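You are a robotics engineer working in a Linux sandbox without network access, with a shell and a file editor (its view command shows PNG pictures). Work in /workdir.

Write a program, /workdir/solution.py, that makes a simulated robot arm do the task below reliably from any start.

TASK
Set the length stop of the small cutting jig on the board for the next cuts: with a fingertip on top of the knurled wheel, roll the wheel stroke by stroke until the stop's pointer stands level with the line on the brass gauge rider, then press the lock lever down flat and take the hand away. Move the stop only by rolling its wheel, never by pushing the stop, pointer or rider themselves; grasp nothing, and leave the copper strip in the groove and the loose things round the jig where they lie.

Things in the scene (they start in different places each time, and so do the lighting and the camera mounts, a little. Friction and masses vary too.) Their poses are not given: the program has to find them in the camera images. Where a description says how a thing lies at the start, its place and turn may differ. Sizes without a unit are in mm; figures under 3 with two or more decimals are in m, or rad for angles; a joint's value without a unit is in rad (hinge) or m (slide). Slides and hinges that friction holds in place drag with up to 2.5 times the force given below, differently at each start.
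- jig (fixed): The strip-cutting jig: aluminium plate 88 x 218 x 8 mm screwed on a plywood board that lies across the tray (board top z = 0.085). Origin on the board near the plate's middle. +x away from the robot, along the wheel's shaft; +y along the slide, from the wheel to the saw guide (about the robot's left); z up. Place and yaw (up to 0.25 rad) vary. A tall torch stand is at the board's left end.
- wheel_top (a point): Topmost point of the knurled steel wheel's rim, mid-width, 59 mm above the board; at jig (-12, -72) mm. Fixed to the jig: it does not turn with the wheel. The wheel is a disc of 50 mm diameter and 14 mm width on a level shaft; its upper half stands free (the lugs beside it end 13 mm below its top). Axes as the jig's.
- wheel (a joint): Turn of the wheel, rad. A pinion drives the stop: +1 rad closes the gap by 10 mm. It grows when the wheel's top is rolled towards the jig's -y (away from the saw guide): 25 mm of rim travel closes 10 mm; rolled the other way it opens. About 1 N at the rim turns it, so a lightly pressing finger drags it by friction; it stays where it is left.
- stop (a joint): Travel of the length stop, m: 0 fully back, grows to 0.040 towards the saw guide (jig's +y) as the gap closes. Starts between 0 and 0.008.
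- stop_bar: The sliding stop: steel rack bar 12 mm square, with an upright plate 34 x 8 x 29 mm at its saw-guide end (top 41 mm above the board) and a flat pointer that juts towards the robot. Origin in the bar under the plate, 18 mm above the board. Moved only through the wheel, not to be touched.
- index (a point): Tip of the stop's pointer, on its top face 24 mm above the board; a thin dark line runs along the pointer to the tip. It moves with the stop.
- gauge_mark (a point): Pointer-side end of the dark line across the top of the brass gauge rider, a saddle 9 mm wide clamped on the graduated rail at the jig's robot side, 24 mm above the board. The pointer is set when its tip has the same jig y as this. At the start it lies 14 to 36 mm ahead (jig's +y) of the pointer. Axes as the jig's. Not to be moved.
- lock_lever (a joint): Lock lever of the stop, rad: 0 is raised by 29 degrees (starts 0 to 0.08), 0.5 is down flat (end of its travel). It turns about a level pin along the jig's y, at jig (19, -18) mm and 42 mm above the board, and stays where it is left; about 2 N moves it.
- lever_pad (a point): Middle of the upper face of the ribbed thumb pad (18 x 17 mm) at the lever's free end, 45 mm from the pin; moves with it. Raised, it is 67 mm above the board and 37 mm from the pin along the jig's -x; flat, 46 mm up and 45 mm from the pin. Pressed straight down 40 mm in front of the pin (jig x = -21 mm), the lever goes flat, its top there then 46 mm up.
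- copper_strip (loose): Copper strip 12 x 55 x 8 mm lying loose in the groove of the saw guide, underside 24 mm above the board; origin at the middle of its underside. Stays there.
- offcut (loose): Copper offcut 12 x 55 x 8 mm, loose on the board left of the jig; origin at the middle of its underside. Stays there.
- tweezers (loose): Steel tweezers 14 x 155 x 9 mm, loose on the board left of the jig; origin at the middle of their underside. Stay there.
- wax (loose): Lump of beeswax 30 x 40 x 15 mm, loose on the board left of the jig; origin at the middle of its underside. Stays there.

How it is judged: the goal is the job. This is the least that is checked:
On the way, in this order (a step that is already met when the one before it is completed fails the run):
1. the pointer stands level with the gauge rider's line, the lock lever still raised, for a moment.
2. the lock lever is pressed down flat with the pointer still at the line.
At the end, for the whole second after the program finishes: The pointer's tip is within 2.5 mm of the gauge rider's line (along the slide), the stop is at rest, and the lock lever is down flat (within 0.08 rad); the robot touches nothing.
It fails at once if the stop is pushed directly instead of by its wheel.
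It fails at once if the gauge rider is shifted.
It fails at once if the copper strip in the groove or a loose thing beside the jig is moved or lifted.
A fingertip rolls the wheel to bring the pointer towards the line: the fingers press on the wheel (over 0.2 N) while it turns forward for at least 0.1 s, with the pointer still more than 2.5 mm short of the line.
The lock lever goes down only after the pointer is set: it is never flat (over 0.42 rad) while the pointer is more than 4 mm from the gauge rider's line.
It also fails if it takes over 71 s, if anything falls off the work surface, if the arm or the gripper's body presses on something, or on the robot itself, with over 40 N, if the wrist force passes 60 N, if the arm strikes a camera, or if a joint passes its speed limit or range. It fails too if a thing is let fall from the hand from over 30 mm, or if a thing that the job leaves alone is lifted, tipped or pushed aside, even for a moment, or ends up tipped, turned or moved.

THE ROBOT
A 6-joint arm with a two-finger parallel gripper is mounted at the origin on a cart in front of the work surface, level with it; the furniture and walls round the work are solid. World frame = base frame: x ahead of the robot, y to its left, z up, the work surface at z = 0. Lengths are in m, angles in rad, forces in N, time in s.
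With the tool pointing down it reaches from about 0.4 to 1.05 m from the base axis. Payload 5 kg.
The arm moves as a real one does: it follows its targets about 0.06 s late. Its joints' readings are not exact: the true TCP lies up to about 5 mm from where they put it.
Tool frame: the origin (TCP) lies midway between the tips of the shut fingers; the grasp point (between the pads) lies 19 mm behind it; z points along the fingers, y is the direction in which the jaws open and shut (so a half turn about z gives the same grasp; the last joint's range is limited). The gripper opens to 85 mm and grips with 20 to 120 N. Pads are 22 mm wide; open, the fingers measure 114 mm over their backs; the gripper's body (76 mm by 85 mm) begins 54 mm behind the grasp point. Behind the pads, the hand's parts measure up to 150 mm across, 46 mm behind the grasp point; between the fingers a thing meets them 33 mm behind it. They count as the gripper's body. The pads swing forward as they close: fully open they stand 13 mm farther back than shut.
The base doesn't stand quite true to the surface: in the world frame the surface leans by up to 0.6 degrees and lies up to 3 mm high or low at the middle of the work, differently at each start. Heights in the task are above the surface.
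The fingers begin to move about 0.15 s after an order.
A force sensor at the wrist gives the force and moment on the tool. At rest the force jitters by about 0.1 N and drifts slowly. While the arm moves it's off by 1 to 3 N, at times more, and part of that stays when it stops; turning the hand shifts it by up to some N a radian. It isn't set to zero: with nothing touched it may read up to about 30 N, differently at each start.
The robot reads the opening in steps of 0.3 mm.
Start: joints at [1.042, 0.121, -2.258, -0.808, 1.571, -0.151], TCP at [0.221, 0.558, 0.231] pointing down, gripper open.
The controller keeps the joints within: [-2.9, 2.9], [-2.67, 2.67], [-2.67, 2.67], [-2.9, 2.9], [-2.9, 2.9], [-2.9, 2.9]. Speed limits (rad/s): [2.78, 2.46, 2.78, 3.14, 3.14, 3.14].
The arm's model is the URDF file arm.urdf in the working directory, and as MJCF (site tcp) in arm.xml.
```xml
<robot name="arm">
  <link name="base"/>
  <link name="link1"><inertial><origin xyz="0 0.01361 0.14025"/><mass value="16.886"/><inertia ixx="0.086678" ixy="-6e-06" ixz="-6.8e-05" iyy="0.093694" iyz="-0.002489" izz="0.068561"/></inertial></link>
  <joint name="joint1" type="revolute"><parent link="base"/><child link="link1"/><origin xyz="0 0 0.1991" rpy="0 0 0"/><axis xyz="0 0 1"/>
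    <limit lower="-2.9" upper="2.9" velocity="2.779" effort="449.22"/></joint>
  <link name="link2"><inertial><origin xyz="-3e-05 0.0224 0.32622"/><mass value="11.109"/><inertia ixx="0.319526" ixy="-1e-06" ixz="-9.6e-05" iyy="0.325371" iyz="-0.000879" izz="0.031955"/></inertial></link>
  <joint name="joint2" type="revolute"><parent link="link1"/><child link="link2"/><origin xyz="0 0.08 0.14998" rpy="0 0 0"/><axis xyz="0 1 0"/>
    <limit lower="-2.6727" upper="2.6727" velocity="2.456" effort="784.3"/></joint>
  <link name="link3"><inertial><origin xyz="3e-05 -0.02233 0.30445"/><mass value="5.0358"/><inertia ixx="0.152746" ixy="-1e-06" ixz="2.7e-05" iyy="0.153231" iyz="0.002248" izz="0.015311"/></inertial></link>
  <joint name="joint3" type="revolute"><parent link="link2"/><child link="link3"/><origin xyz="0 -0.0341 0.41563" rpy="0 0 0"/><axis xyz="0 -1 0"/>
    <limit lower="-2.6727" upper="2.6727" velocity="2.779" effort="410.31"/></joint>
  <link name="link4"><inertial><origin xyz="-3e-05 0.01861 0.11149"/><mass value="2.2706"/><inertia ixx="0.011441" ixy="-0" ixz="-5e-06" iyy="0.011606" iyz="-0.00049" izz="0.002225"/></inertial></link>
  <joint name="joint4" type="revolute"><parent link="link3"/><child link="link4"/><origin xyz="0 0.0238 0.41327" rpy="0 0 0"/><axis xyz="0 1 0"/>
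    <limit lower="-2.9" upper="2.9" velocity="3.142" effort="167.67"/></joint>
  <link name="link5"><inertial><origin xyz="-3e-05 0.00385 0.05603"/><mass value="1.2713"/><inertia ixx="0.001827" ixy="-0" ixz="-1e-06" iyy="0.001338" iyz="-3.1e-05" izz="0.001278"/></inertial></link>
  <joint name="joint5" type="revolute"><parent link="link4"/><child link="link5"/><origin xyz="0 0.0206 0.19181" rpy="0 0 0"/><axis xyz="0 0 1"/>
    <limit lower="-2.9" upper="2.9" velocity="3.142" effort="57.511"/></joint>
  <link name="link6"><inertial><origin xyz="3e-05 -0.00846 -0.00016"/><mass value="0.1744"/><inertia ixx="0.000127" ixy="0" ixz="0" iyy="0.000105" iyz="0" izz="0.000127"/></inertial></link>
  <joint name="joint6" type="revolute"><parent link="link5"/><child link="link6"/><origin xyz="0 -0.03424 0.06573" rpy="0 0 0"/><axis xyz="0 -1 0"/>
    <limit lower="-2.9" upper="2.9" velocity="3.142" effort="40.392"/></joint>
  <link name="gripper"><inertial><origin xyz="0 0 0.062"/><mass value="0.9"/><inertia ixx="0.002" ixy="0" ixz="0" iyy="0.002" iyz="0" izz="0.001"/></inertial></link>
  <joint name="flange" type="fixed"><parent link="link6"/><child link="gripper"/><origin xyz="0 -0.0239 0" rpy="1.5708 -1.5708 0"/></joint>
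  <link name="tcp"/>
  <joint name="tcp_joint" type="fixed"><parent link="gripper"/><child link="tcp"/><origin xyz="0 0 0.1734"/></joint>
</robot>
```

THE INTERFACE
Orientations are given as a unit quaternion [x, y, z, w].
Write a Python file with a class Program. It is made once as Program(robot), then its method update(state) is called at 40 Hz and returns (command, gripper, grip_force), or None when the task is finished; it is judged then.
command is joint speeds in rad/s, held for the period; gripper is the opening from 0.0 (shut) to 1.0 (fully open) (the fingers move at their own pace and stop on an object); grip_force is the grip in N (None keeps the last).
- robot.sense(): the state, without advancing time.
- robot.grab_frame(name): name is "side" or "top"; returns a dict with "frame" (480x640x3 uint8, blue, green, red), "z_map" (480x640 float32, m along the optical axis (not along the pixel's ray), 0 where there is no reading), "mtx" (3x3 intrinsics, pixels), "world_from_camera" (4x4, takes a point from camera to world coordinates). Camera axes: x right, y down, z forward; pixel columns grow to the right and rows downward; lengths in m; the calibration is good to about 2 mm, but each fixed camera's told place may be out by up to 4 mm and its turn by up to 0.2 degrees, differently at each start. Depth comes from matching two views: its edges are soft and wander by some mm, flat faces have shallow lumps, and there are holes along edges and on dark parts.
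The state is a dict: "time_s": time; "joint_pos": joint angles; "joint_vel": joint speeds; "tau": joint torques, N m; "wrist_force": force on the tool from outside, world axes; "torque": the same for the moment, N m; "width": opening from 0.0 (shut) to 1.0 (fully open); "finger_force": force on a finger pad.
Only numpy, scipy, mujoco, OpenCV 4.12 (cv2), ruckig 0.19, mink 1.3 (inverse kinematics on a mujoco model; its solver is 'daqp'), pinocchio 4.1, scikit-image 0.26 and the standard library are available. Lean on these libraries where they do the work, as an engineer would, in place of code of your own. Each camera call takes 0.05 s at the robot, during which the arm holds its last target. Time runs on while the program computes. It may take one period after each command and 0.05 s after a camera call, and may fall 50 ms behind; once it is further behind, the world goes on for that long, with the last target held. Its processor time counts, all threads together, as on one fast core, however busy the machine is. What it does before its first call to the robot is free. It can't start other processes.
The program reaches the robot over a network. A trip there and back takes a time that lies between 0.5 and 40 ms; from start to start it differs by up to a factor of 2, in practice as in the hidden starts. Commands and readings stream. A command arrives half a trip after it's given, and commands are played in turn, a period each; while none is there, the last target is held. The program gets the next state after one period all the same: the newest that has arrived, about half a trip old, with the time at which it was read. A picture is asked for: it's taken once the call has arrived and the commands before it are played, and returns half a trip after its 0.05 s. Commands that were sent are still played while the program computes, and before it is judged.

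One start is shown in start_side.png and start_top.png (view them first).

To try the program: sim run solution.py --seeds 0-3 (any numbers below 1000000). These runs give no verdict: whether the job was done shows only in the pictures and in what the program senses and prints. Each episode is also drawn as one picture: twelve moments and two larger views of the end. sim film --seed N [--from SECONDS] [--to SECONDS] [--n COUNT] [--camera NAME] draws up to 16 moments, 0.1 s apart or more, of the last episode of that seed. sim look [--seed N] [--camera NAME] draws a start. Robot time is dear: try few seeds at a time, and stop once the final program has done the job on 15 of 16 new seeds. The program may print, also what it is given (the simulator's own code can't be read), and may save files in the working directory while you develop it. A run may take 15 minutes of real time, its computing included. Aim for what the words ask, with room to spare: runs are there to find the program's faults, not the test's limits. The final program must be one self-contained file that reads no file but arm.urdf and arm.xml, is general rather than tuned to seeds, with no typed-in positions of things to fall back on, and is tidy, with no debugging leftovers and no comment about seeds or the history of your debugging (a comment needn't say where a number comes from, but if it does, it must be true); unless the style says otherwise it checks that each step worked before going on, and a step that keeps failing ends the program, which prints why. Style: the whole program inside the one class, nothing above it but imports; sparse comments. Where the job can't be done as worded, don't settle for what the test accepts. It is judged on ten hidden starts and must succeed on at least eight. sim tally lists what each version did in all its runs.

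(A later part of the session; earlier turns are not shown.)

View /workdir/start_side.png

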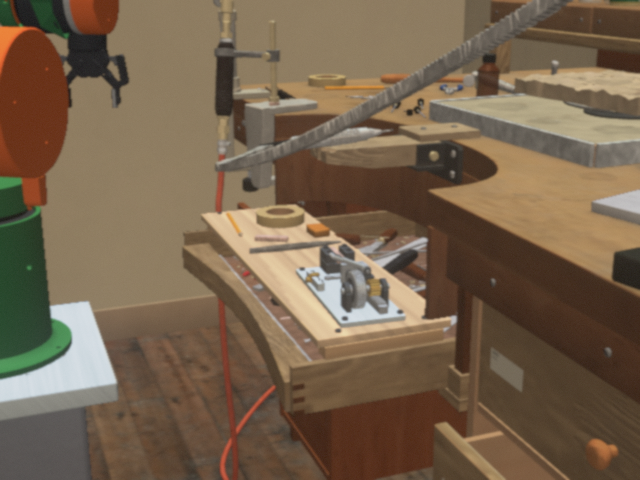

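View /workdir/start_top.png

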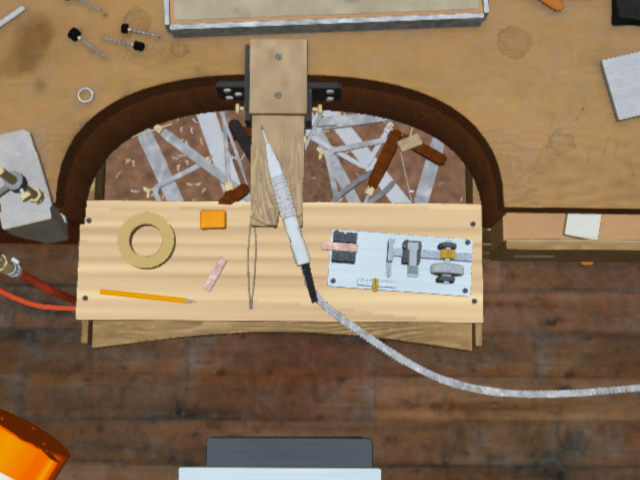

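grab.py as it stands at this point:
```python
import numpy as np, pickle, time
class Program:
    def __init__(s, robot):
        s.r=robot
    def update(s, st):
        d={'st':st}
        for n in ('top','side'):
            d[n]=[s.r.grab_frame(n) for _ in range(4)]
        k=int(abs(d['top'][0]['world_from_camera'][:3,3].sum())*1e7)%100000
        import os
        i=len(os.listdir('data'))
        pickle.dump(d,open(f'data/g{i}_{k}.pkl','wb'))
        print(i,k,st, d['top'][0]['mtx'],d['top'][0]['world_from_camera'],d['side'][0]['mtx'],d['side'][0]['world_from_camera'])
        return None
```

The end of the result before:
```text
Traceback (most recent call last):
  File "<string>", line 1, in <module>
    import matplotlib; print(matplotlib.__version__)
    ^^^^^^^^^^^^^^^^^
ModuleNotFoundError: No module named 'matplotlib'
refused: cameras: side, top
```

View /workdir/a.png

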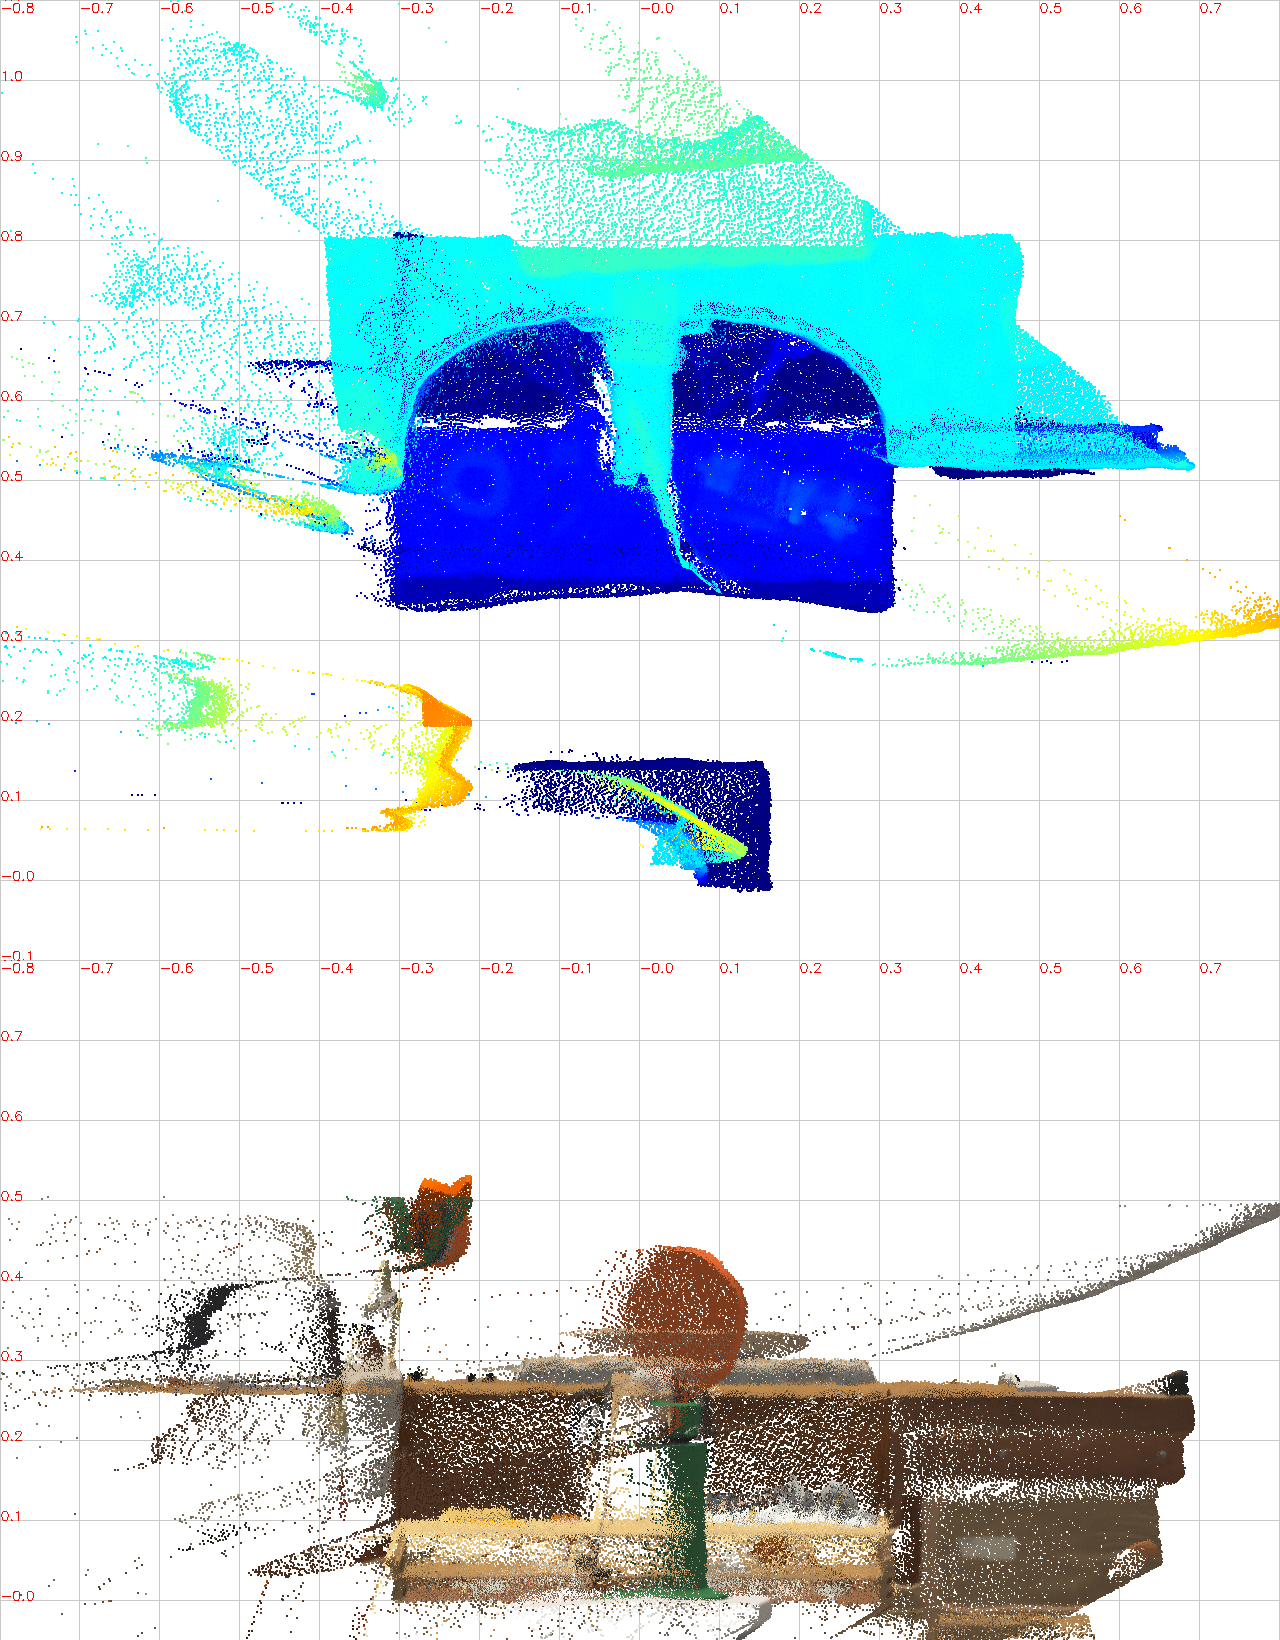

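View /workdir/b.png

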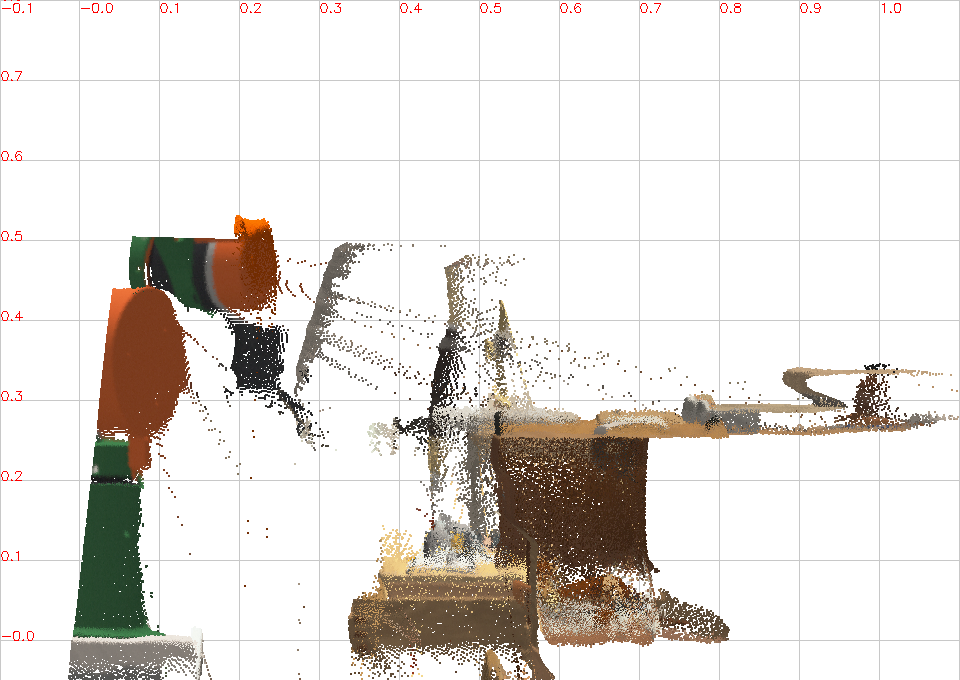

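```bash
cd /workdir; sed -i 's/^        print(i,k.*/        print(i,k)/' grab.py; sim run grab.py --seeds 4-15 | grep -A1 printed | grep -v -e printed -e '--' | tr '\n' ' '
cat > v3.py <<'E'
import pickle,glob,cv2,numpy as np
from scipy import ndimage as ndi, optimize as opt
def cloud(fr,z):
    v,u=np.mgrid[:480,:640];K=fr['mtx'];T=fr['world_from_camera']
    P=np.stack([(u-K[0,2])/K[0,0]*z,(v-K[1,2])/K[1,1]*z,z],-1)
    return P@T[:3,:3].T+T[:3,3]
def sample(fr,im,P):
    T=fr['world_from_camera'];c=(P-T[:3,3])@T[:3,:3];p=c@fr['mtx'].T;p=(p[...,:2]/p[...,2:]).astype(np.float32)
    return cv2.remap(im,p[...,0],p[...,1],cv2.INTER_CUBIC)
def grid(o,yaw,xs,ys,z):
    X,Y=np.meshgrid(xs,ys,indexing='ij');c,s=np.cos(yaw),np.sin(yaw)
    return np.stack([o[0]+c*X-s*Y,o[1]+s*X+c*Y,X*0+z],-1)
def load(f):
    d=pickle.load(open(f,'rb'));fr=d['top'][0]
    im=np.mean([x['frame'] for x in d['top']],0).astype(np.float32)
    Z=np.array([x['z_map'] for x in d['top']]);z=Z.sum(0)/np.maximum((Z>0).sum(0),1)
    return d,fr,im,z
def find(fr,im,z):
    P=cloud(fr,z)
    xs=np.arange(.3,.7,.001);ys=np.arange(-.4,.4,.001)
    G=grid((0,0),0,xs,ys,.093);r=sample(fr,im,G);h=sample(fr,P[...,2].astype(np.float32),G)
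    br=r[...,0]/(r[...,2]+1)
    on=(h>.075)&(h<.17)
    m=((br>.82)&on).astype(np.uint8)
    m=cv2.morphologyEx(m,cv2.MORPH_OPEN,np.ones((3,3)))
    n,l,s,c=cv2.connectedComponentsWithStats(m);k=1+np.argmax(s[1:,4])
    pts=np.argwhere(l==k).astype(np.float32);(a,b),(w,hh),ang=cv2.minAreaRect(pts)
    yaw=np.deg2rad((ang+45)%90-45);o=np.array([xs[0]+a*.001,ys[0]+b*.001])
    wood=on&(br<.75)&(h<.1)
    return o,yaw,sorted((w,hh)),np.median(h[wood]),np.median(br[wood]),np.median(br[l==k]),np.median(h[l==k])
if __name__=='__main__':
    out=[]
    for f in sorted(glob.glob('data/g*')):
        d,fr,im,z=load(f);o,yaw,*e=find(fr,im,z);print(f,o.round(4),round(yaw,3),np.round(e[0],1),np.round(e[1:],4))
        G=grid(o,yaw,np.arange(.055,-.055,-.0005),np.arange(.12,-.12,-.0005),.085+.024)
        out.append(np.clip(sample(fr,im,G),0,255).astype(np.uint8))
    cv2.imwrite('a.png',np.vstack([np.hstack(out[i:i+4]) for i in range(0,16,4)]))
E
python3 v3.py
```

View /workdir/a.png

```text
    5 38957     4 90746     6 1492     7 2202     10 62448     8 46278     9 22053     11 84293     14 88012     13 47782     12 38597     15 5268 data/g0_75017.pkl [ 0.4747 -0.1873] -0.245 [ 87.8 224.3] [0.0912 0.5689 0.9661 0.1017]
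data/g10_62448.pkl [ 0.4551 -0.1812] 0.143 [ 89.7 229. ] [0.0872 0.6814 1.1068 0.1005]
data/g11_84293.pkl [ 0.4629 -0.1764] -0.236 [ 87.8 217. ] [0.0777 0.5918 1.0131 0.0895]
data/g12_38597.pkl [ 0.4642 -0.1684] 0.183 [ 88.6 222.2] [0.084  0.6139 1.0724 0.0963]
data/g13_47782.pkl [ 0.4784 -0.1766] -0.119 [ 89.1 223.5] [0.0887 0.6677 1.0727 0.0993]
data/g14_88012.pkl [ 0.4879 -0.1824] -0.163 [ 89.1 219.8] [0.0861 0.6385 1.0642 0.0981]
data/g15_5268.pkl [ 0.4765 -0.1351] -0.229 [ 89.  222.4] [0.0854 0.6573 1.0635 0.0959]
data/g1_23447.pkl [ 0.4887 -0.1668] 0.041 [ 88.3 224.4] [0.0861 0.5765 1.0577 0.0987]
data/g2_12499.pkl [ 0.4776 -0.1627] -0.207 [ 88.5 221.7] [0.092  0.6618 1.0563 0.1028]
data/g3_45635.pkl [ 0.4627 -0.1761] 0.224 [ 87.6 218.7] [0.0877 0.6035 1.08   0.099 ]
data/g4_90746.pkl [ 0.4862 -0.1646] -0.112 [ 89.4 231.5] [0.0814 0.684  1.1708 0.0917]
data/g5_38957.pkl [ 0.477  -0.1554] -0.213 [ 89.  221.2] [0.0827 0.6572 1.0722 0.0943]
data/g6_1492.pkl [ 0.4684 -0.175 ] -0.06 [ 89.1 223. ] [0.0864 0.6575 1.0848 0.0973]
data/g7_2202.pkl [ 0.4716 -0.1392] -0.135 [ 88.8 214. ] [0.0909 0.6398 1.0984 0.102 ]
data/g8_46278.pkl [ 0.4681 -0.1848] 0.137 [ 89.  228.3] [0.0811 0.6852 1.0844 0.0939]
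data/g9_22053.pkl [ 0.4532 -0.1537] -0.177 [ 88.5 222.5] [0.0866 0.6373 1.0741 0.0977]
```

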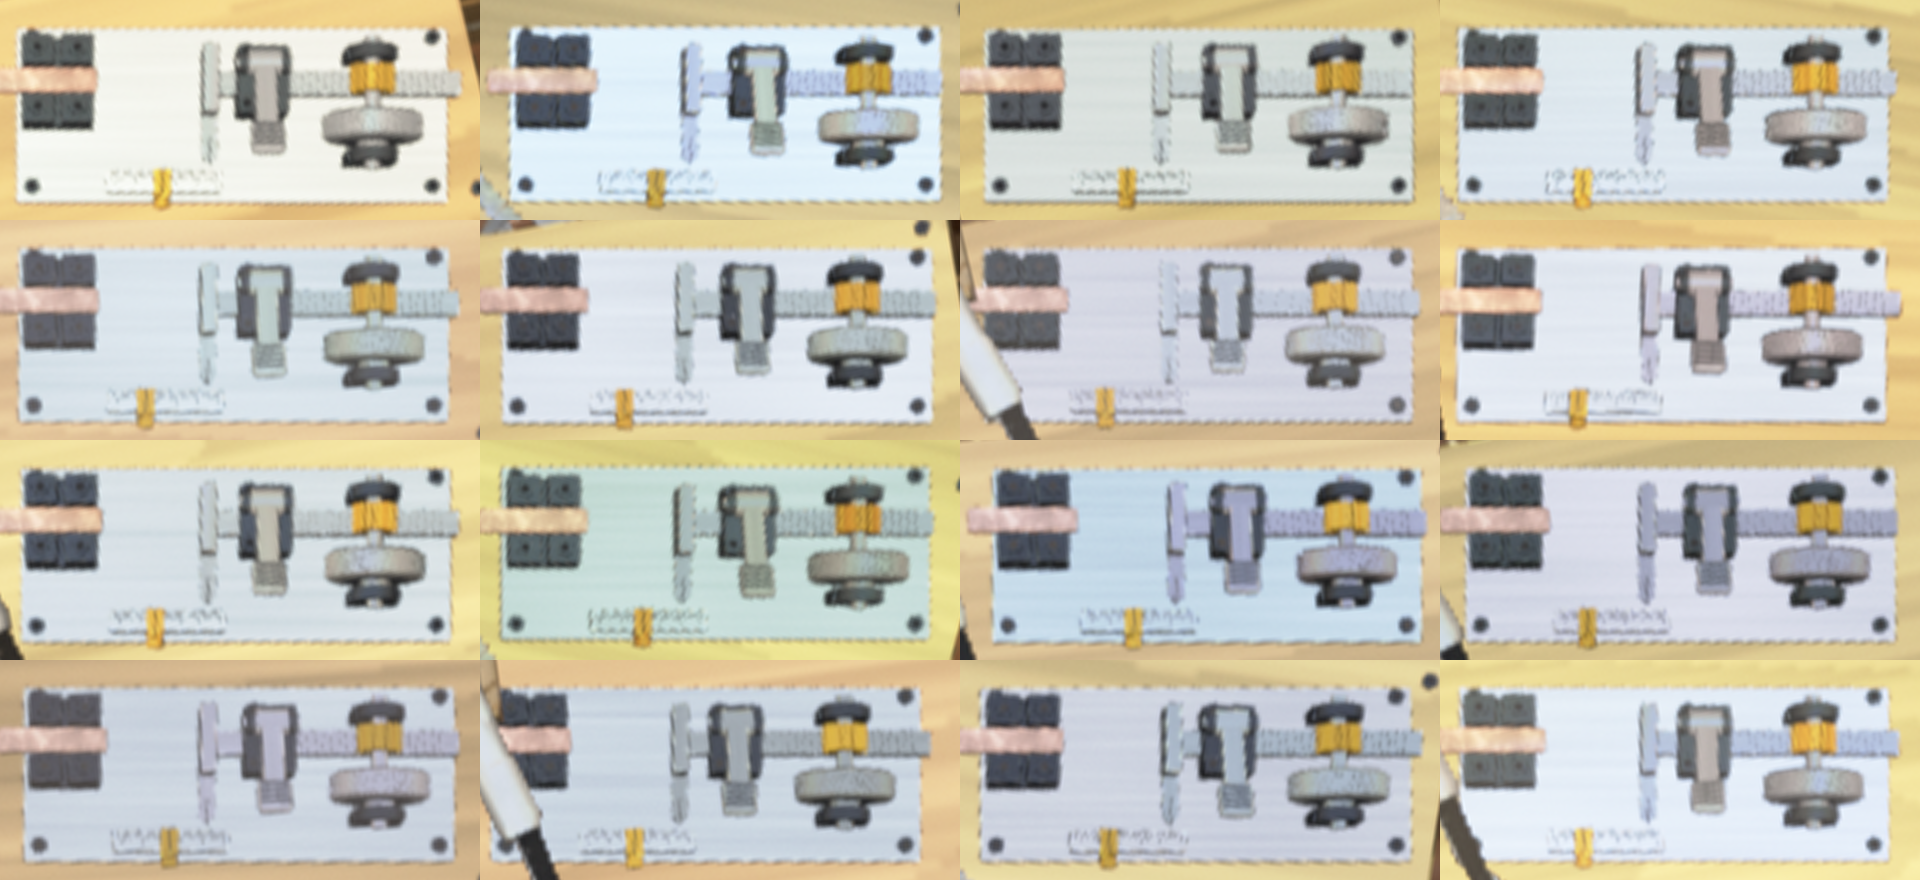

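```bash
cd /workdir; cat > v4.py <<'E'
from v3 import *
def refine(fr,im,o,yaw,wood,metal):
    f=np.clip((im[...,0]/(im[...,2]+1)-wood)/(metal-wood),0,1).astype(np.float32)
    ly=np.arange(-.1,.06,.002);ex=np.r_[np.arange(-.04,0,.001),np.arange(.028,.04,.001)]
    off=np.array([.001,.002,.003])
    def cost(p):
        oo=p[:2]*.001;yw=p[2]*.01;s=0
        for sg in(1,-1):
            s+=sample(fr,f,grid(oo,yw,sg*(.044-off),ly,.093)).mean()-sample(fr,f,grid(oo,yw,sg*(.044+off),ly,.093)).mean()
        s+=sample(fr,f,grid(oo,yw,ex,-.109+off,.093)).mean()-sample(fr,f,grid(oo,yw,ex,-.109-off,.093)).mean()
        return -s
    x0=np.r_[o*1000,yaw*100];c,s=np.cos(yaw),np.sin(yaw)
    x0=min((x0+np.array([-s,c,0])*t for t in np.arange(-15,15,1.)),key=cost)
    r=opt.minimize(cost,x0,method='Nelder-Mead',options=dict(initial_simplex=np.vstack([x0,x0+np.eye(3)]),xatol=.05,fatol=1e-3))
    return r.x[:2]*.001,r.x[2]*.01,-r.fun
if __name__=='__main__':
    out={h:[] for h in(8,24,41,59)};prof=[]
    for f in sorted(glob.glob('data/g*')):
        d,fr,im,z=load(f);o,yaw,*e=find(fr,im,z);o2,y2,sc=refine(fr,im,o,yaw,e[2],e[3]);print(f,o2.round(4),((o2-o)*1000).round(1),round(y2,3),round(y2-yaw,3),round(sc,2))
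        for h in out: out[h].append(sample(fr,im,grid(o2,y2,np.arange(.055,-.055,-.00025),np.arange(.12,-.12,-.00025),.085+h/1000)))
    ims=[]
    for h in out:
        m=np.clip(np.mean(out[h],0),0,255).astype(np.uint8)
        for t in range(-120,121,10):
            cv2.line(m,((120-t)*4,0),((120-t)*4,8),(0,0,255));cv2.putText(m,str(t),((120-t)*4-8,20),0,.35,(0,0,255));cv2.line(m,(0,(55-t)*4),(8,(55-t)*4),(0,0,255));cv2.putText(m,str(t),(10,(55-t)*4+3),0,.35,(0,0,255))
            for u in range(-50,51,10): cv2.circle(m,((120-t)*4,(55-u)*4),1,(0,0,255),-1)
        ims.append(m)
    cv2.imwrite('a.png',np.vstack([np.hstack(ims[:2]),np.hstack(ims[2:])]))
    pickle.dump(out,open('rect.pkl','wb'))
E
python3 v4.py
```

View /workdir/a.png

```text
data/g0_75017.pkl [ 0.4753 -0.1839] [0.6 3.3] -0.245 -0.0 2.66
data/g10_62448.pkl [ 0.4557 -0.1853] [ 0.6 -4.1] 0.144 0.001 2.7
data/g11_84293.pkl [ 0.463  -0.1759] [0.  0.4] -0.235 0.0 2.65
data/g12_38597.pkl [ 0.4637 -0.1662] [-0.4  2.2] 0.183 -0.0 2.69
data/g13_47782.pkl [ 0.4785 -0.1739] [0.1 2.8] -0.12 -0.0 2.58
data/g14_88012.pkl [ 0.4879 -0.1816] [0.1 0.9] -0.164 -0.001 2.61
data/g15_5268.pkl [ 0.4769 -0.1334] [0.4 1.6] -0.227 0.002 2.58
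data/g1_23447.pkl [ 0.4885 -0.1629] [-0.2  3.9] 0.042 0.001 2.7
data/g2_12499.pkl [ 0.4781 -0.1604] [0.5 2.3] -0.206 0.002 2.67
data/g3_45635.pkl [ 0.4623 -0.1746] [-0.4  1.5] 0.224 0.0 2.55
data/g4_90746.pkl [ 0.4857 -0.168 ] [-0.5 -3.5] -0.111 0.001 2.59
data/g5_38957.pkl [ 0.4769 -0.1559] [-0.1 -0.4] -0.213 0.0 2.65
data/g6_1492.pkl [ 0.4684 -0.1752] [-0.  -0.1] -0.06 -0.0 2.53
data/g7_2202.pkl [ 0.4725 -0.132 ] [0.9 7.2] -0.135 0.001 2.63
data/g8_46278.pkl [ 0.4679 -0.184 ] [-0.2  0.8] 0.138 0.0 2.63
data/g9_22053.pkl [ 0.4537 -0.1509] [0.5 2.8] -0.177 -0.0 2.66
```

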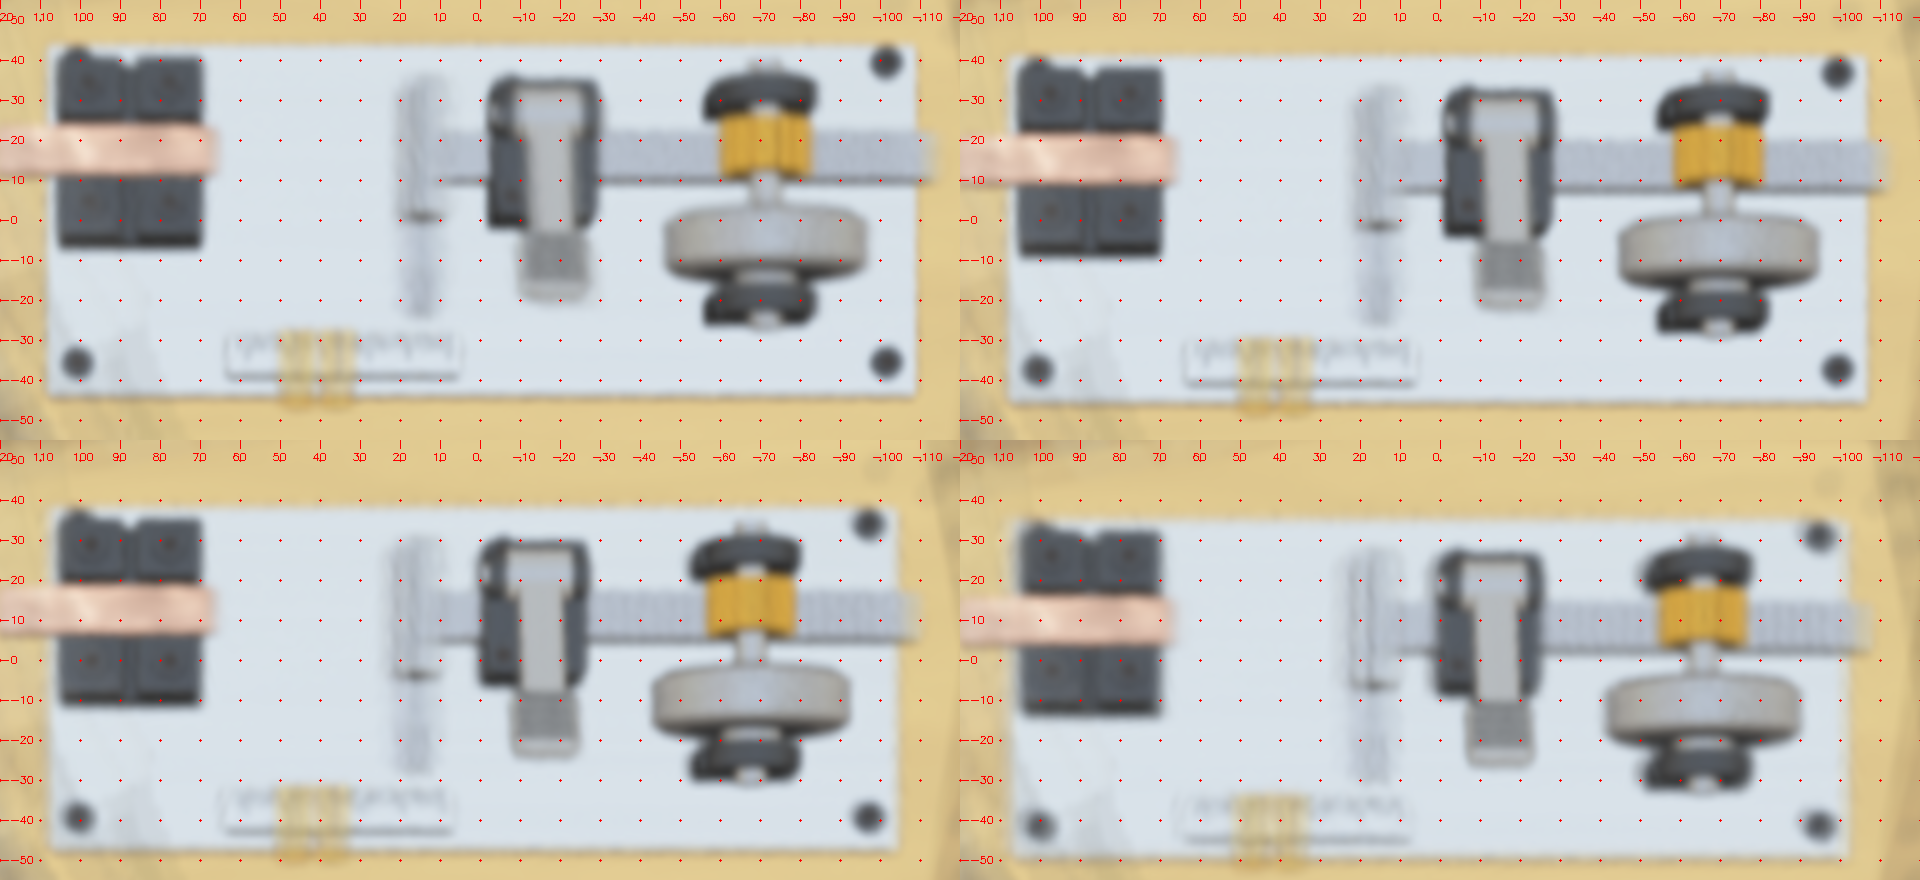

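```bash
cd /workdir; cat > v5.py <<'E'
from v4 import *
import sys
ims=[]
for f in sorted(glob.glob('data/g*')):
    d,fr,im,z=load(f);o,yaw,*e=find(fr,im,z);o,yaw,sc=refine(fr,im,o,yaw,e[2],e[3])
    c,s=np.cos(yaw),np.sin(yaw);o=o+np.array([[c,-s],[s,c]])@[.002,.004]
    ys=np.arange(-.004,.062,.00025)
    p=sample(fr,im,grid(o,yaw,np.arange(-.024,-.008,.0005),ys,.109)).mean(0)
    dev=np.linalg.norm(p/np.median(p,0)-1,axis=1)
    dk=1-(p/np.median(p,0)).mean(1)
    k=np.argmax(ndi.uniform_filter1d(dev,28));w=np.clip(dev-.3*dev[k-14:k+14].mean(),0,None)*(abs(ys-ys[k])<.006)
    r=sample(fr,im,grid(o,yaw,np.arange(-.041,-.034,.0005),ys,.109)).mean(0);g=1-r[:,0]/r[:,2];g-=np.median(g);k2=np.argmax(ndi.uniform_filter1d(g,36));w2=np.clip(g/g[k2-14:k2+14].mean(),.3,.7)-.3;w2*=abs(ys-ys[k2])<.008
    print(f,'ptr %.1f %.1f contrast %.3f bg %.3f rider %.1f %.1f c %.2f'%(ys[k]*1e3,w@ys/w.sum()*1e3,dev[k-14:k+14].mean(),dev[abs(ys-ys[k])>.008].max(),ys[k2]*1e3,w2@ys/w2.sum()*1e3,g[k2]))
    a=np.full((200,len(ys)*1+200,3),255,np.uint8)
    for arr,col,sc in((dev,(0,0,0),300),(dk,(255,0,0),500),(g,(0,150,255),200)):
        cv2.polylines(a,[np.c_[np.arange(len(ys))*1.7,180-arr*sc].astype(np.int32)],False,col)
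    ims.append(a)
    if len(ims)<4:
        G=grid((0,0),0,np.arange(.7,.25,-.001),np.arange(0,-.45,-.001),.26);b=np.clip(sample(fr,im,G),0,255).astype(np.uint8)
        for t in range(0,450,50): cv2.line(b,(t,0),(t,450),(0,255,0));cv2.line(b,(0,t),(450,t),(0,255,0))
        B=b if len(ims)==1 else np.hstack([B,b])
A=np.vstack([np.hstack(ims[i:i+4]) for i in range(0,16,4)])
cv2.imwrite('a.png',np.vstack([A,np.pad(B,((0,0),(0,A.shape[1]-B.shape[1]),(0,0)))]))
E
python3 v5.py
```

View /workdir/a.png

```text
data/g0_75017.pkl ptr 8.5 8.2 contrast 0.253 bg 0.010 rider 31.8 31.6 c 0.62
data/g10_62448.pkl ptr 16.3 15.8 contrast 0.264 bg 0.006 rider 32.3 32.1 c 0.67
data/g11_84293.pkl ptr 15.8 15.2 contrast 0.160 bg 0.006 rider 32.3 32.2 c 0.66
data/g12_38597.pkl ptr 12.8 12.2 contrast 0.246 bg 0.003 rider 42.8 42.6 c 0.69
data/g13_47782.pkl ptr 10.3 9.9 contrast 0.184 bg 0.010 rider 40.8 40.7 c 0.59
data/g14_88012.pkl ptr 13.8 13.5 contrast 0.327 bg 0.012 rider 43.3 43.1 c 0.66
data/g15_5268.pkl ptr 9.5 9.8 contrast 0.126 bg 0.013 rider 42.3 42.1 c 0.55
data/g1_23447.pkl ptr 8.3 7.7 contrast 0.252 bg 0.005 rider 43.3 43.2 c 0.63
data/g2_12499.pkl ptr 9.8 9.8 contrast 0.250 bg 0.014 rider 36.5 36.3 c 0.69
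data/g3_45635.pkl ptr 14.3 13.8 contrast 0.326 bg 0.018 rider 33.3 33.1 c 0.70
data/g4_90746.pkl ptr 12.0 11.8 contrast 0.307 bg 0.013 rider 33.3 33.0 c 0.75
data/g5_38957.pkl ptr 13.8 13.6 contrast 0.407 bg 0.027 rider 43.0 42.9 c 0.68
data/g6_1492.pkl ptr 13.8 13.4 contrast 0.231 bg 0.004 rider 31.8 31.7 c 0.55
data/g7_2202.pkl ptr 9.5 9.3 contrast 0.356 bg 0.009 rider 31.8 31.7 c 0.68
data/g8_46278.pkl ptr 11.3 10.8 contrast 0.306 bg 0.024 rider 41.0 41.0 c 0.64
data/g9_22053.pkl ptr 9.5 9.3 contrast 0.258 bg 0.010 rider 41.8 41.6 c 0.61
```

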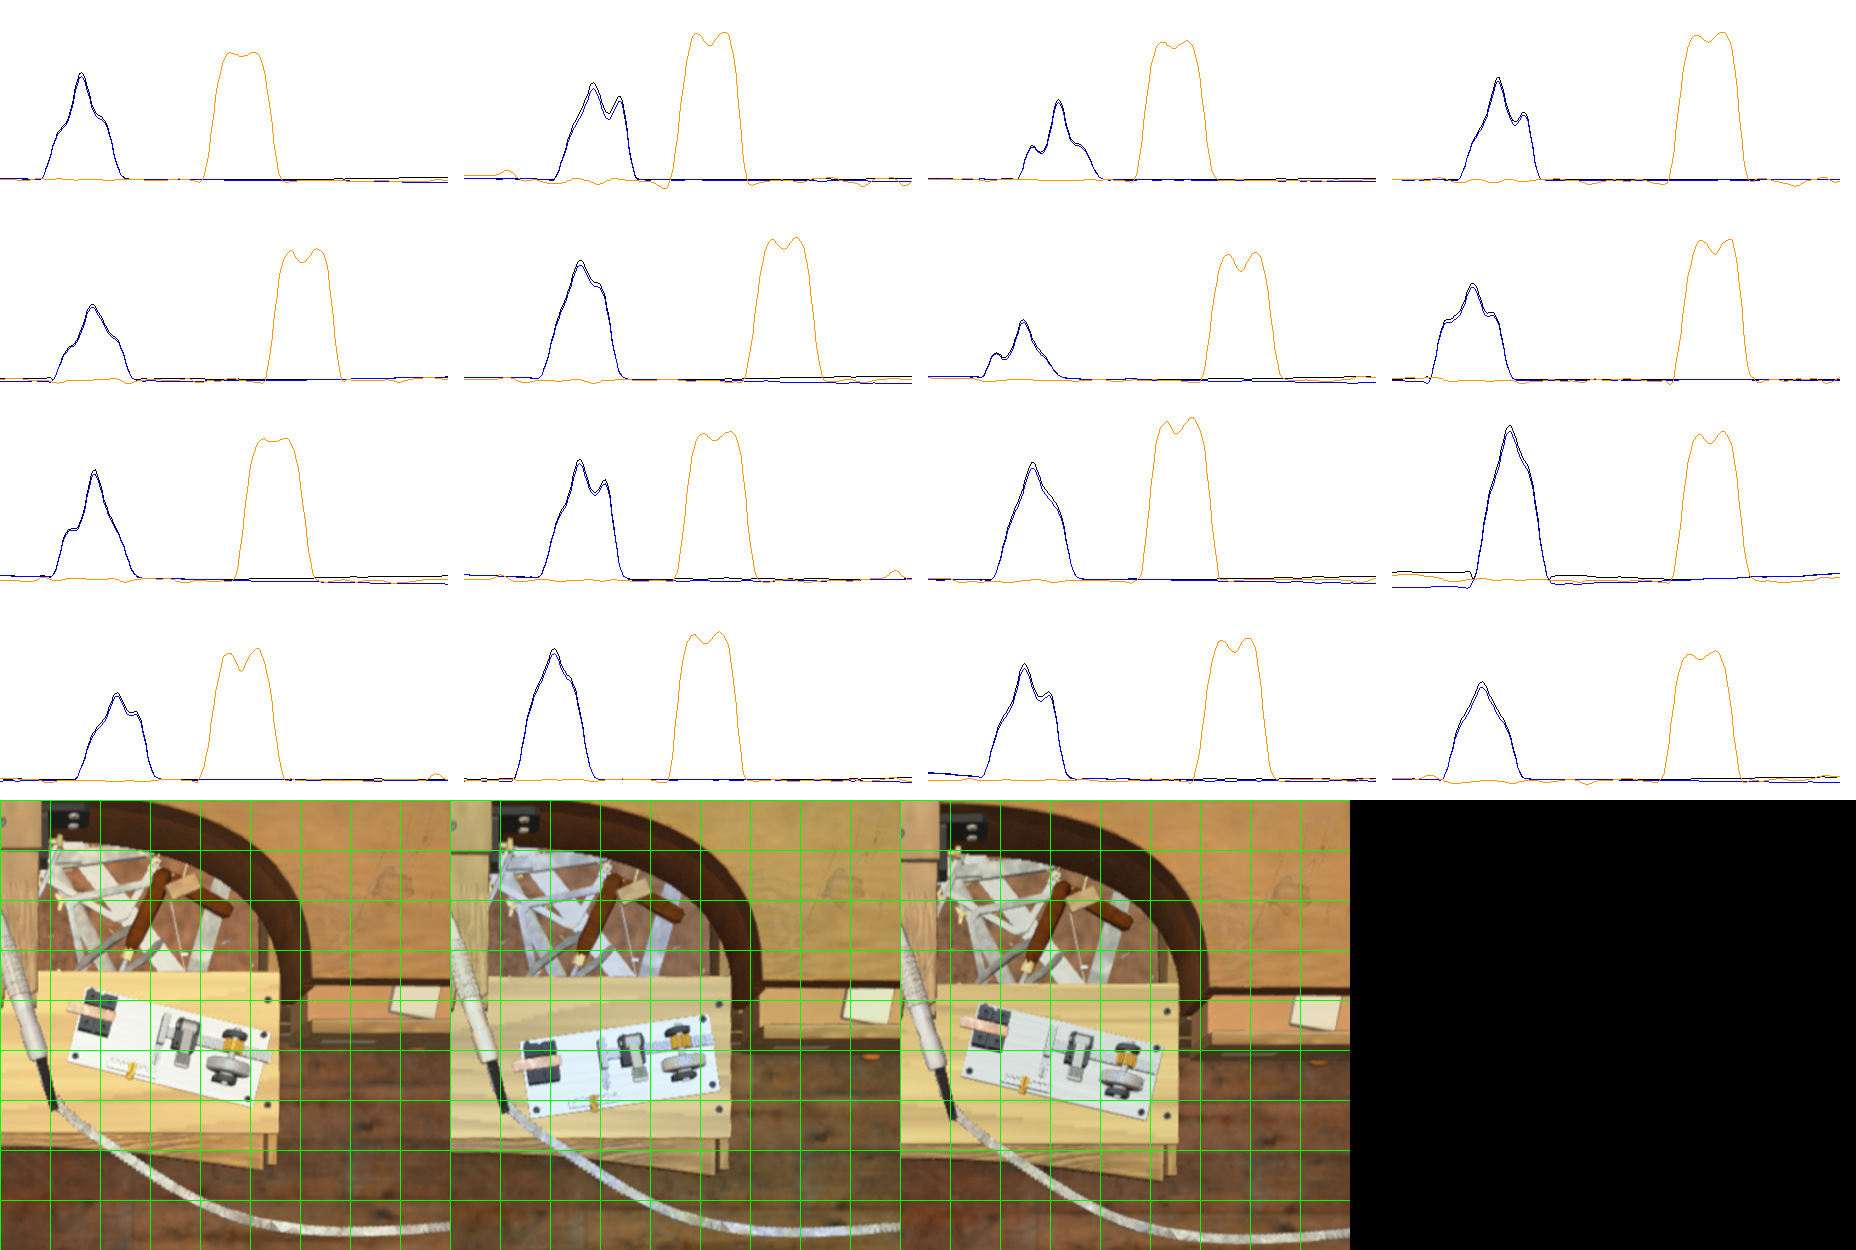

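```bash
cd /workdir; cat > solution.py <<'E'
import cv2
import mink
import mujoco
import numpy as np
import ruckig
from scipy import ndimage, optimize
from scipy.spatial.transform import Rotation, Slerp


class Program:
    """Rolls the jig's wheel with the shut fingertips until the pointer is at the rider, then locks it."""

    class Failure(Exception):
        pass

    DT = 0.025
    BOARD_Z = 0.085

    # Jig frame, m.
    PLATE_HALF = (0.044, 0.109)
    PLATE_MIDDLE = (-0.002, -0.004)
    PLATE_TOP = 0.008
    MARK_TOP = 0.024
    WHEEL_TOP = np.array([-0.012, -0.072, 0.059])
    LEVER_FLAT = np.array([-0.021, -0.018, 0.046])
    LEVER_RISE = 0.026
    RIM_PER_STOP = 2.5

    # The swing passes inside the torch stand and above the bench pin and the hose.
    SWING_RADIUS = 0.43
    SWING_Z = 0.37
    ELBOW_BEND = 2.58

    STROKE = 0.014
    ROLL_FORCE = 6.0
    SET_WITHIN = 0.0006

    def __init__(self, robot):
        self.robot = robot
        self.arm = mink.Configuration(mujoco.MjModel.from_xml_path("arm.xml"))
        self.tcp_task = mink.FrameTask("tcp", "site", position_cost=1.0, orientation_cost=0.3)
        self.grip = 0.0
        self.script = self.run()

    def update(self, state):
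        self.state = state
        try:
            return next(self.script), self.grip, 60.0
        except StopIteration:
            return None

    # ---- the job

    def run(self):
        self.q = np.array(self.state["joint_pos"])
        self.pos, self.rot = self.forward(self.q)
        try:
            self.find_jig()
            yield from self.swing_to_jig()
            yield from self.set_stop()
            yield from self.press_lever()
        except self.Failure as why:
            print("stopped:", why)
        yield from self.move(self.pos + [0, 0, 0.05], 0.1)
        yield from self.wait(0.3)

    def swing_to_jig(self):
        hover = self.world(self.WHEEL_TOP + [0, 0, 0.02])
        self.wheel_rot = self.hand_over(self.world(self.WHEEL_TOP + [0, self.STROKE / 2, 0]))
        inner = np.r_[self.pos[:2] * self.SWING_RADIUS / np.linalg.norm(self.pos[:2]), self.SWING_Z]
        yield from self.move(inner, 0.3)
        q = self.inverse(np.r_[hover[:2], self.SWING_Z], self.wheel_rot, self.q, 40)
        yield from self.move_joints(np.r_[q[0], self.q[1:5], q[5]])
        yield from self.move_joints(q)
        yield from self.move(hover, 0.2)

    def set_stop(self):
        yield from self.wait(0.3)
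        self.dbg('hover')
        top = self.WHEEL_TOP.copy()
        yield from self.move(self.world(top + [0, 0, 0.012]), 0.05)
        yield from self.tare()
        if not (yield from self.touch(0.005, 0.024)):
            raise self.Failure("the fingertip did not meet the wheel")
        top[2] = self.local(self.pos)[2]
        yield from self.wait(0.5)
        self.dbg('touch')
        yield from self.move(self.world(top + [0, 0, 0.004]), 0.05)
        gap = self.rider - self.pointer
        for _ in range(14):
            if abs(gap) < self.SET_WITHIN:
                return
            rim = np.clip(gap * self.RIM_PER_STOP, -self.STROKE, self.STROKE)
            yield from self.stroke(top, rim)
            self.pointer = self.find_pointer(self.look("top", 2))
            print(f"t {self.state['time_s']:.1f} rim {rim*1e3:.1f} expect {rim*400:.2f} moved {(gap-self.rider+self.pointer)*1e3:.2f} gap {(self.rider-self.pointer)*1e3:.2f}")
            gap = self.rider - self.pointer

    def stroke(self, top, rim):
        yield from self.move(self.world(top + [0, rim / 2, 0.002]), 0.06)
        yield from self.tare()
        yield from self.touch(0.005, 0.006)
        for _ in range(12):
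            yield from self.bear(self.pos)
        start = self.pos.copy()
        for s in self.profile(abs(rim), 0.015, 0.08, 1.0):
            yield from self.bear(start - np.sign(rim) * s * self.jig_rot[:, 1])
        for _ in range(6):
            yield from self.bear(self.pos)
        yield from self.move(self.pos + [0, 0, 0.004], 0.05)

    def bear(self, xy):
        rise = np.clip(0.0004 * (self.load()[2] - self.ROLL_FORCE), -0.005, 0.01) * self.DT
        yield from self.step(np.r_[xy[:2], self.pos[2] + rise], self.rot)

    def press_lever(self):
        above = self.world(self.LEVER_FLAT + [0, 0, self.LEVER_RISE + 0.012])
        yield from self.move(np.r_[self.pos[:2], above[2]], 0.1)
        yield from self.move(above, 0.1, self.hand_over(self.world(self.LEVER_FLAT)))
        yield from self.tare()
        self.dbg('lever')
        hit = yield from self.touch(0.008, 0.05, 12)
        print(hit, self.local(self.pos))
        yield from self.wait(0.3)
        self.dbg('flat')
        yield from self.move(above, 0.1)
        yield from self.wait(0.2)
        self.dbg('end')

    def dbg(self, name):
        pass

    # ---- vision

    def look(self, camera, count):
        frames = [self.robot.grab_frame(camera) for _ in range(count)]
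        view = dict(frames[0])
        view["frame"] = np.mean([f["frame"] for f in frames], axis=0, dtype=np.float32)
        return view

    @staticmethod
    def project(view, points):
        pose = view["world_from_camera"]
        ray = (points - pose[:3, 3]) @ pose[:3, :3] @ view["mtx"].T
        return (ray[..., :2] / ray[..., 2:]).astype(np.float32)

    def sample(self, view, image, points):
        return cv2.remap(image, self.project(view, points), None, cv2.INTER_LINEAR)

    def patch(self, pose, xs, ys, height):
        """World points of a level grid in the frame pose = (x, y, yaw), at a height above the board."""
        x, y = np.meshgrid(xs, ys, indexing="ij")
        c, s = np.cos(pose[2]), np.sin(pose[2])
        return np.dstack([pose[0] + c * x - s * y, pose[1] + s * x + c * y, np.full(x.shape, self.BOARD_Z + height)])

    @staticmethod
    def heights(view):
        v, u = np.indices(view["z_map"].shape)
        pose = view["world_from_camera"]
        a, b, c = pose[2, :3] @ np.linalg.inv(view["mtx"])
        return (pose[2, 3] + view["z_map"] * (a * u + b * v + c)).astype(np.float32)

    def find_jig(self):
        view = self.look("top", 4)
        blueness = view["frame"][..., 0] / (view["frame"][..., 2] + 1)
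        xs, ys = np.arange(0.25, 0.8, 0.001), np.arange(-0.45, 0.45, 0.001)
        table = self.patch((0, 0, 0), xs, ys, self.PLATE_TOP)
        blue = self.sample(view, blueness, table)
        height = self.sample(view, self.heights(view), table) - self.BOARD_Z
        on_board = (height > -0.015) & (height < 0.085)
        wood = np.median(blue[on_board])
        grey = cv2.morphologyEx((on_board & (blue > 1.3 * wood)).astype(np.uint8), cv2.MORPH_OPEN, np.ones((3, 3)))
        count, labels, stats, _ = cv2.connectedComponentsWithStats(grey)
        if count < 2:
            raise self.Failure("no jig in the top picture")
        plate = labels == 1 + np.argmax(stats[1:, cv2.CC_STAT_AREA])
        (i, j), _, angle = cv2.minAreaRect(np.argwhere(plate).astype(np.float32))
        rough = np.array([xs[0] + i * 0.001, ys[0] + j * 0.001, np.radians((angle + 45) % 90 - 45)])
        metal = np.clip((blueness - wood) / (np.median(blue[plate]) - wood), 0, 1)
        x, y, yaw = self.fit_plate(view, metal, rough)

        self.jig_rot = Rotation.from_euler("z", yaw).as_matrix()
        self.jig_pos = np.array([x, y, self.BOARD_Z]) - self.jig_rot[:, :2] @ self.PLATE_MIDDLE
        self.seen_pose = (*self.jig_pos[:2], yaw)
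        self.rider = self.find_rider(view)
        self.pointer = self.find_pointer(view)
        print(self.seen_pose, self.rider, self.pointer)

    def fit_plate(self, view, metal, rough):
        """Fits the long edges and the wheel end of the plate; its other end may be hidden."""
        half_x, half_y = self.PLATE_HALF
        band = np.array([0.001, 0.002, 0.003])
        along = np.arange(-0.1, 0.06, 0.002)
        across = np.r_[np.arange(-0.04, 0, 0.001), np.arange(0.028, 0.04, 0.001)]
        unit = np.array([0.001, 0.001, 0.01])

        def cost(p):
            def rim(out):
                edges = [(half_x + out, along), (-half_x - out, along), (across, -half_y - out)]
                return np.mean([self.sample(view, metal, self.patch(rough + p * unit, *e, self.PLATE_TOP)).mean()
                                for e in edges])
            return rim(band) - rim(-band)

        slide = np.array([-np.sin(rough[2]), np.cos(rough[2]), 0])
        start = min((slide * t for t in range(-24, 25, 2)), key=cost)
        fit = optimize.minimize(cost, start, method="Nelder-Mead", options={
            "initial_simplex": np.vstack([start, start + np.eye(3)]), "xatol": 0.05, "fatol": 1e-3})
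        if fit.fun > -0.65:
            raise self.Failure("the jig's plate does not fit the top picture")
        return rough + fit.x * unit

    def along_slide(self, view, x_from, x_to):
        ys = np.arange(-0.002, 0.060, 0.00025)
        points = self.patch(self.seen_pose, np.arange(x_from, x_to, 0.0005), ys, self.MARK_TOP)
        return ys, self.sample(view, view["frame"], points).mean(axis=0)

    @staticmethod
    def bump(ys, signal):
        """Middle and height of the strongest bump about 8 mm wide."""
        smooth = ndimage.uniform_filter1d(signal, 31)
        k = np.argmax(smooth)
        weight = np.clip(signal - 0.3 * smooth[k], 0, None) * (abs(ys - ys[k]) < 0.007)
        return weight @ ys / (weight.sum() + 1e-9), smooth[k]

    def find_rider(self, view):
        ys, colour = self.along_slide(view, -0.041, -0.034)
        gold = 1 - colour[:, 0] / (colour[:, 2] + 1)
        y, strength = self.bump(ys, gold - np.median(gold))
        if strength < 0.25:
            raise self.Failure("the gauge rider is not visible")
        return y

    def find_pointer(self, view):
        ys, colour = self.along_slide(view, -0.024, -0.008)
        y, strength = self.bump(ys, np.linalg.norm(colour / np.median(colour, axis=0) - 1, axis=1))
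        return y

    # ---- motion

    def world(self, point):
        return self.jig_pos + self.jig_rot @ point

    def local(self, point):
        return (point - self.jig_pos) @ self.jig_rot

    def forward(self, q):
        self.arm.update(q)
        tcp = self.arm.get_transform_frame_to_world("tcp", "site")
        return tcp.translation().copy(), tcp.rotation().as_matrix()

    def inverse(self, pos, rot, q, rounds):
        self.arm.update(q)
        self.tcp_task.set_target(mink.SE3.from_rotation_and_translation(mink.SO3.from_matrix(rot), pos))
        for _ in range(rounds):
            change = mink.solve_ik(self.arm, [self.tcp_task], 1.0, "daqp", damping=1e-8, limits=[])
            self.arm.integrate_inplace(change, 0.2 / max(0.2, abs(change).max()))
        return self.arm.q.copy()

    def hand_over(self, point):
        """Hand down, jaws along the jig's x, leaning away from the base as far as the elbow needs."""
        down = np.array([[0, 1, 0], [1, 0, 0], [0, 0, -1]])
        q = self.q
        for lean in np.radians(np.arange(0, 21, 2)):
            rot = self.jig_rot @ Rotation.from_euler("y", lean).as_matrix() @ down
            q = self.inverse(point, rot, q, 20 if lean == 0 else 3)
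            if abs(q[2]) < self.ELBOW_BEND:
                print('lean', np.degrees(lean), q)
                return rot
        raise self.Failure("the jig is out of the arm's reach")

    def profile(self, length, speed, acceleration, jerk):
        request, path = ruckig.InputParameter(1), ruckig.Trajectory(1)
        request.current_position, request.target_position = [0.0], [length]
        request.max_velocity, request.max_acceleration, request.max_jerk = [speed], [acceleration], [jerk]
        ruckig.Ruckig(1).calculate(request, path)
        return [path.at_time(t)[0][0] for t in np.arange(self.DT, path.duration, self.DT)] + [length]

    def step(self, pos, rot):
        q = self.inverse(pos, rot, self.q, 2)
        speeds = (q - self.q) / self.DT
        self.q, self.pos, self.rot = q, pos, rot
        yield speeds

    def move(self, pos, speed, rot=None):
        start = self.pos
        ends = Rotation.from_matrix([self.rot, self.rot if rot is None else rot])
        turn = Slerp([0, 1], ends)
        length = max(np.linalg.norm(pos - start), 0.2 * (ends[0].inv() * ends[1]).magnitude(), 1e-6)
        for s in self.profile(length, speed, 0.6, 6.0):
            part = min(s / length, 1.0)
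            yield from self.step(start + part * (pos - start), turn(part).as_matrix())

    def move_joints(self, goal):
        start = self.q
        length = max(abs(goal - start).max(), 1e-6)
        for s in self.profile(length, 1.2, 2.5, 15.0):
            q = start + s / length * (goal - start)
            speeds, self.q = (q - self.q) / self.DT, q
            self.pos, self.rot = self.forward(q)
            yield speeds

    def wait(self, seconds):
        for _ in range(round(seconds / self.DT)):
            yield np.zeros(6)

    def tare(self):
        yield from self.wait(0.2)
        readings = []
        for _ in range(4):
            yield from self.wait(self.DT)
            readings.append(self.state["wrist_force"])
        self.force_zero = np.mean(readings, axis=0)

    def load(self):
        return self.state["wrist_force"] - self.force_zero

    def touch(self, speed, depth, force=2.5):
        floor = self.pos[2] - depth
        while self.load()[2] < force:
            if self.pos[2] < floor:
                return False
            yield from self.step(self.pos - [0, 0, speed * self.DT], self.rot)
        return True
E
cat > mkdev.sh <<'E'
#!/bin/bash
# dev.py = solution.py plus logging
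sed 's/^class Program:/class Base:/' solution.py > dev.py
cat >> dev.py <<'F'


import pickle, os
class Program(Base):
    def __init__(s, r):
        super().__init__(r); s.log=[]; s.pics=[]; s.zz=np.zeros(3)
    def look(s, c, n):
        v=super().look(c,n); s.pics.append((c,s.state['time_s'],v,s.q.copy())); return v
    def dbg(s, name):
        for c in ('top','side'): s.look(c,2)
    def update(s, st):
        out=super().update(st)
        s.log.append((st,s.q.copy(),s.pos.copy(),getattr(s,'force_zero',s.zz)))
        if out is None:
            name='logs/%d.pkl'%int(s.pics[0][2]['world_from_camera'][:3,3].sum()*1e7%100000); print(name)
            pickle.dump(dict(log=s.log,pics=s.pics,jr=s.jig_rot,jp=s.jig_pos,seen=s.seen_pose),open(name,'wb'))
        return out
F
E
chmod +x mkdev.sh; mkdir -p logs; ./mkdev.sh; python3 - <<'E'
import numpy as np,solution
p=solution.Program(None);q=np.array([1.042, 0.121, -2.258, -0.808, 1.571, -0.151]);print(p.forward(q));p.q=q;p.jig_rot=np.eye(3)
p.hand_over(np.array([.46,-.24,.144]));p.hand_over(np.array([.43,-.14,.131]))
E
```

```text
(array([0.22123203, 0.55771245, 0.23126483]), array([[ 3.68876507e-01,  9.29478372e-01, -2.82020648e-04],
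       [ 9.29478399e-01, -3.68876539e-01, -7.17475262e-05],
       [-1.70718575e-04, -2.35666124e-04, -9.99999958e-01]]))
lean 0.0 [-0.65581881  0.21716626 -2.51679963 -1.16317248  1.57079857 -2.22661881]
lean 10.0 [-0.47449724  0.07943266 -2.5712853  -0.92434563  1.49137618 -2.03910357]
```

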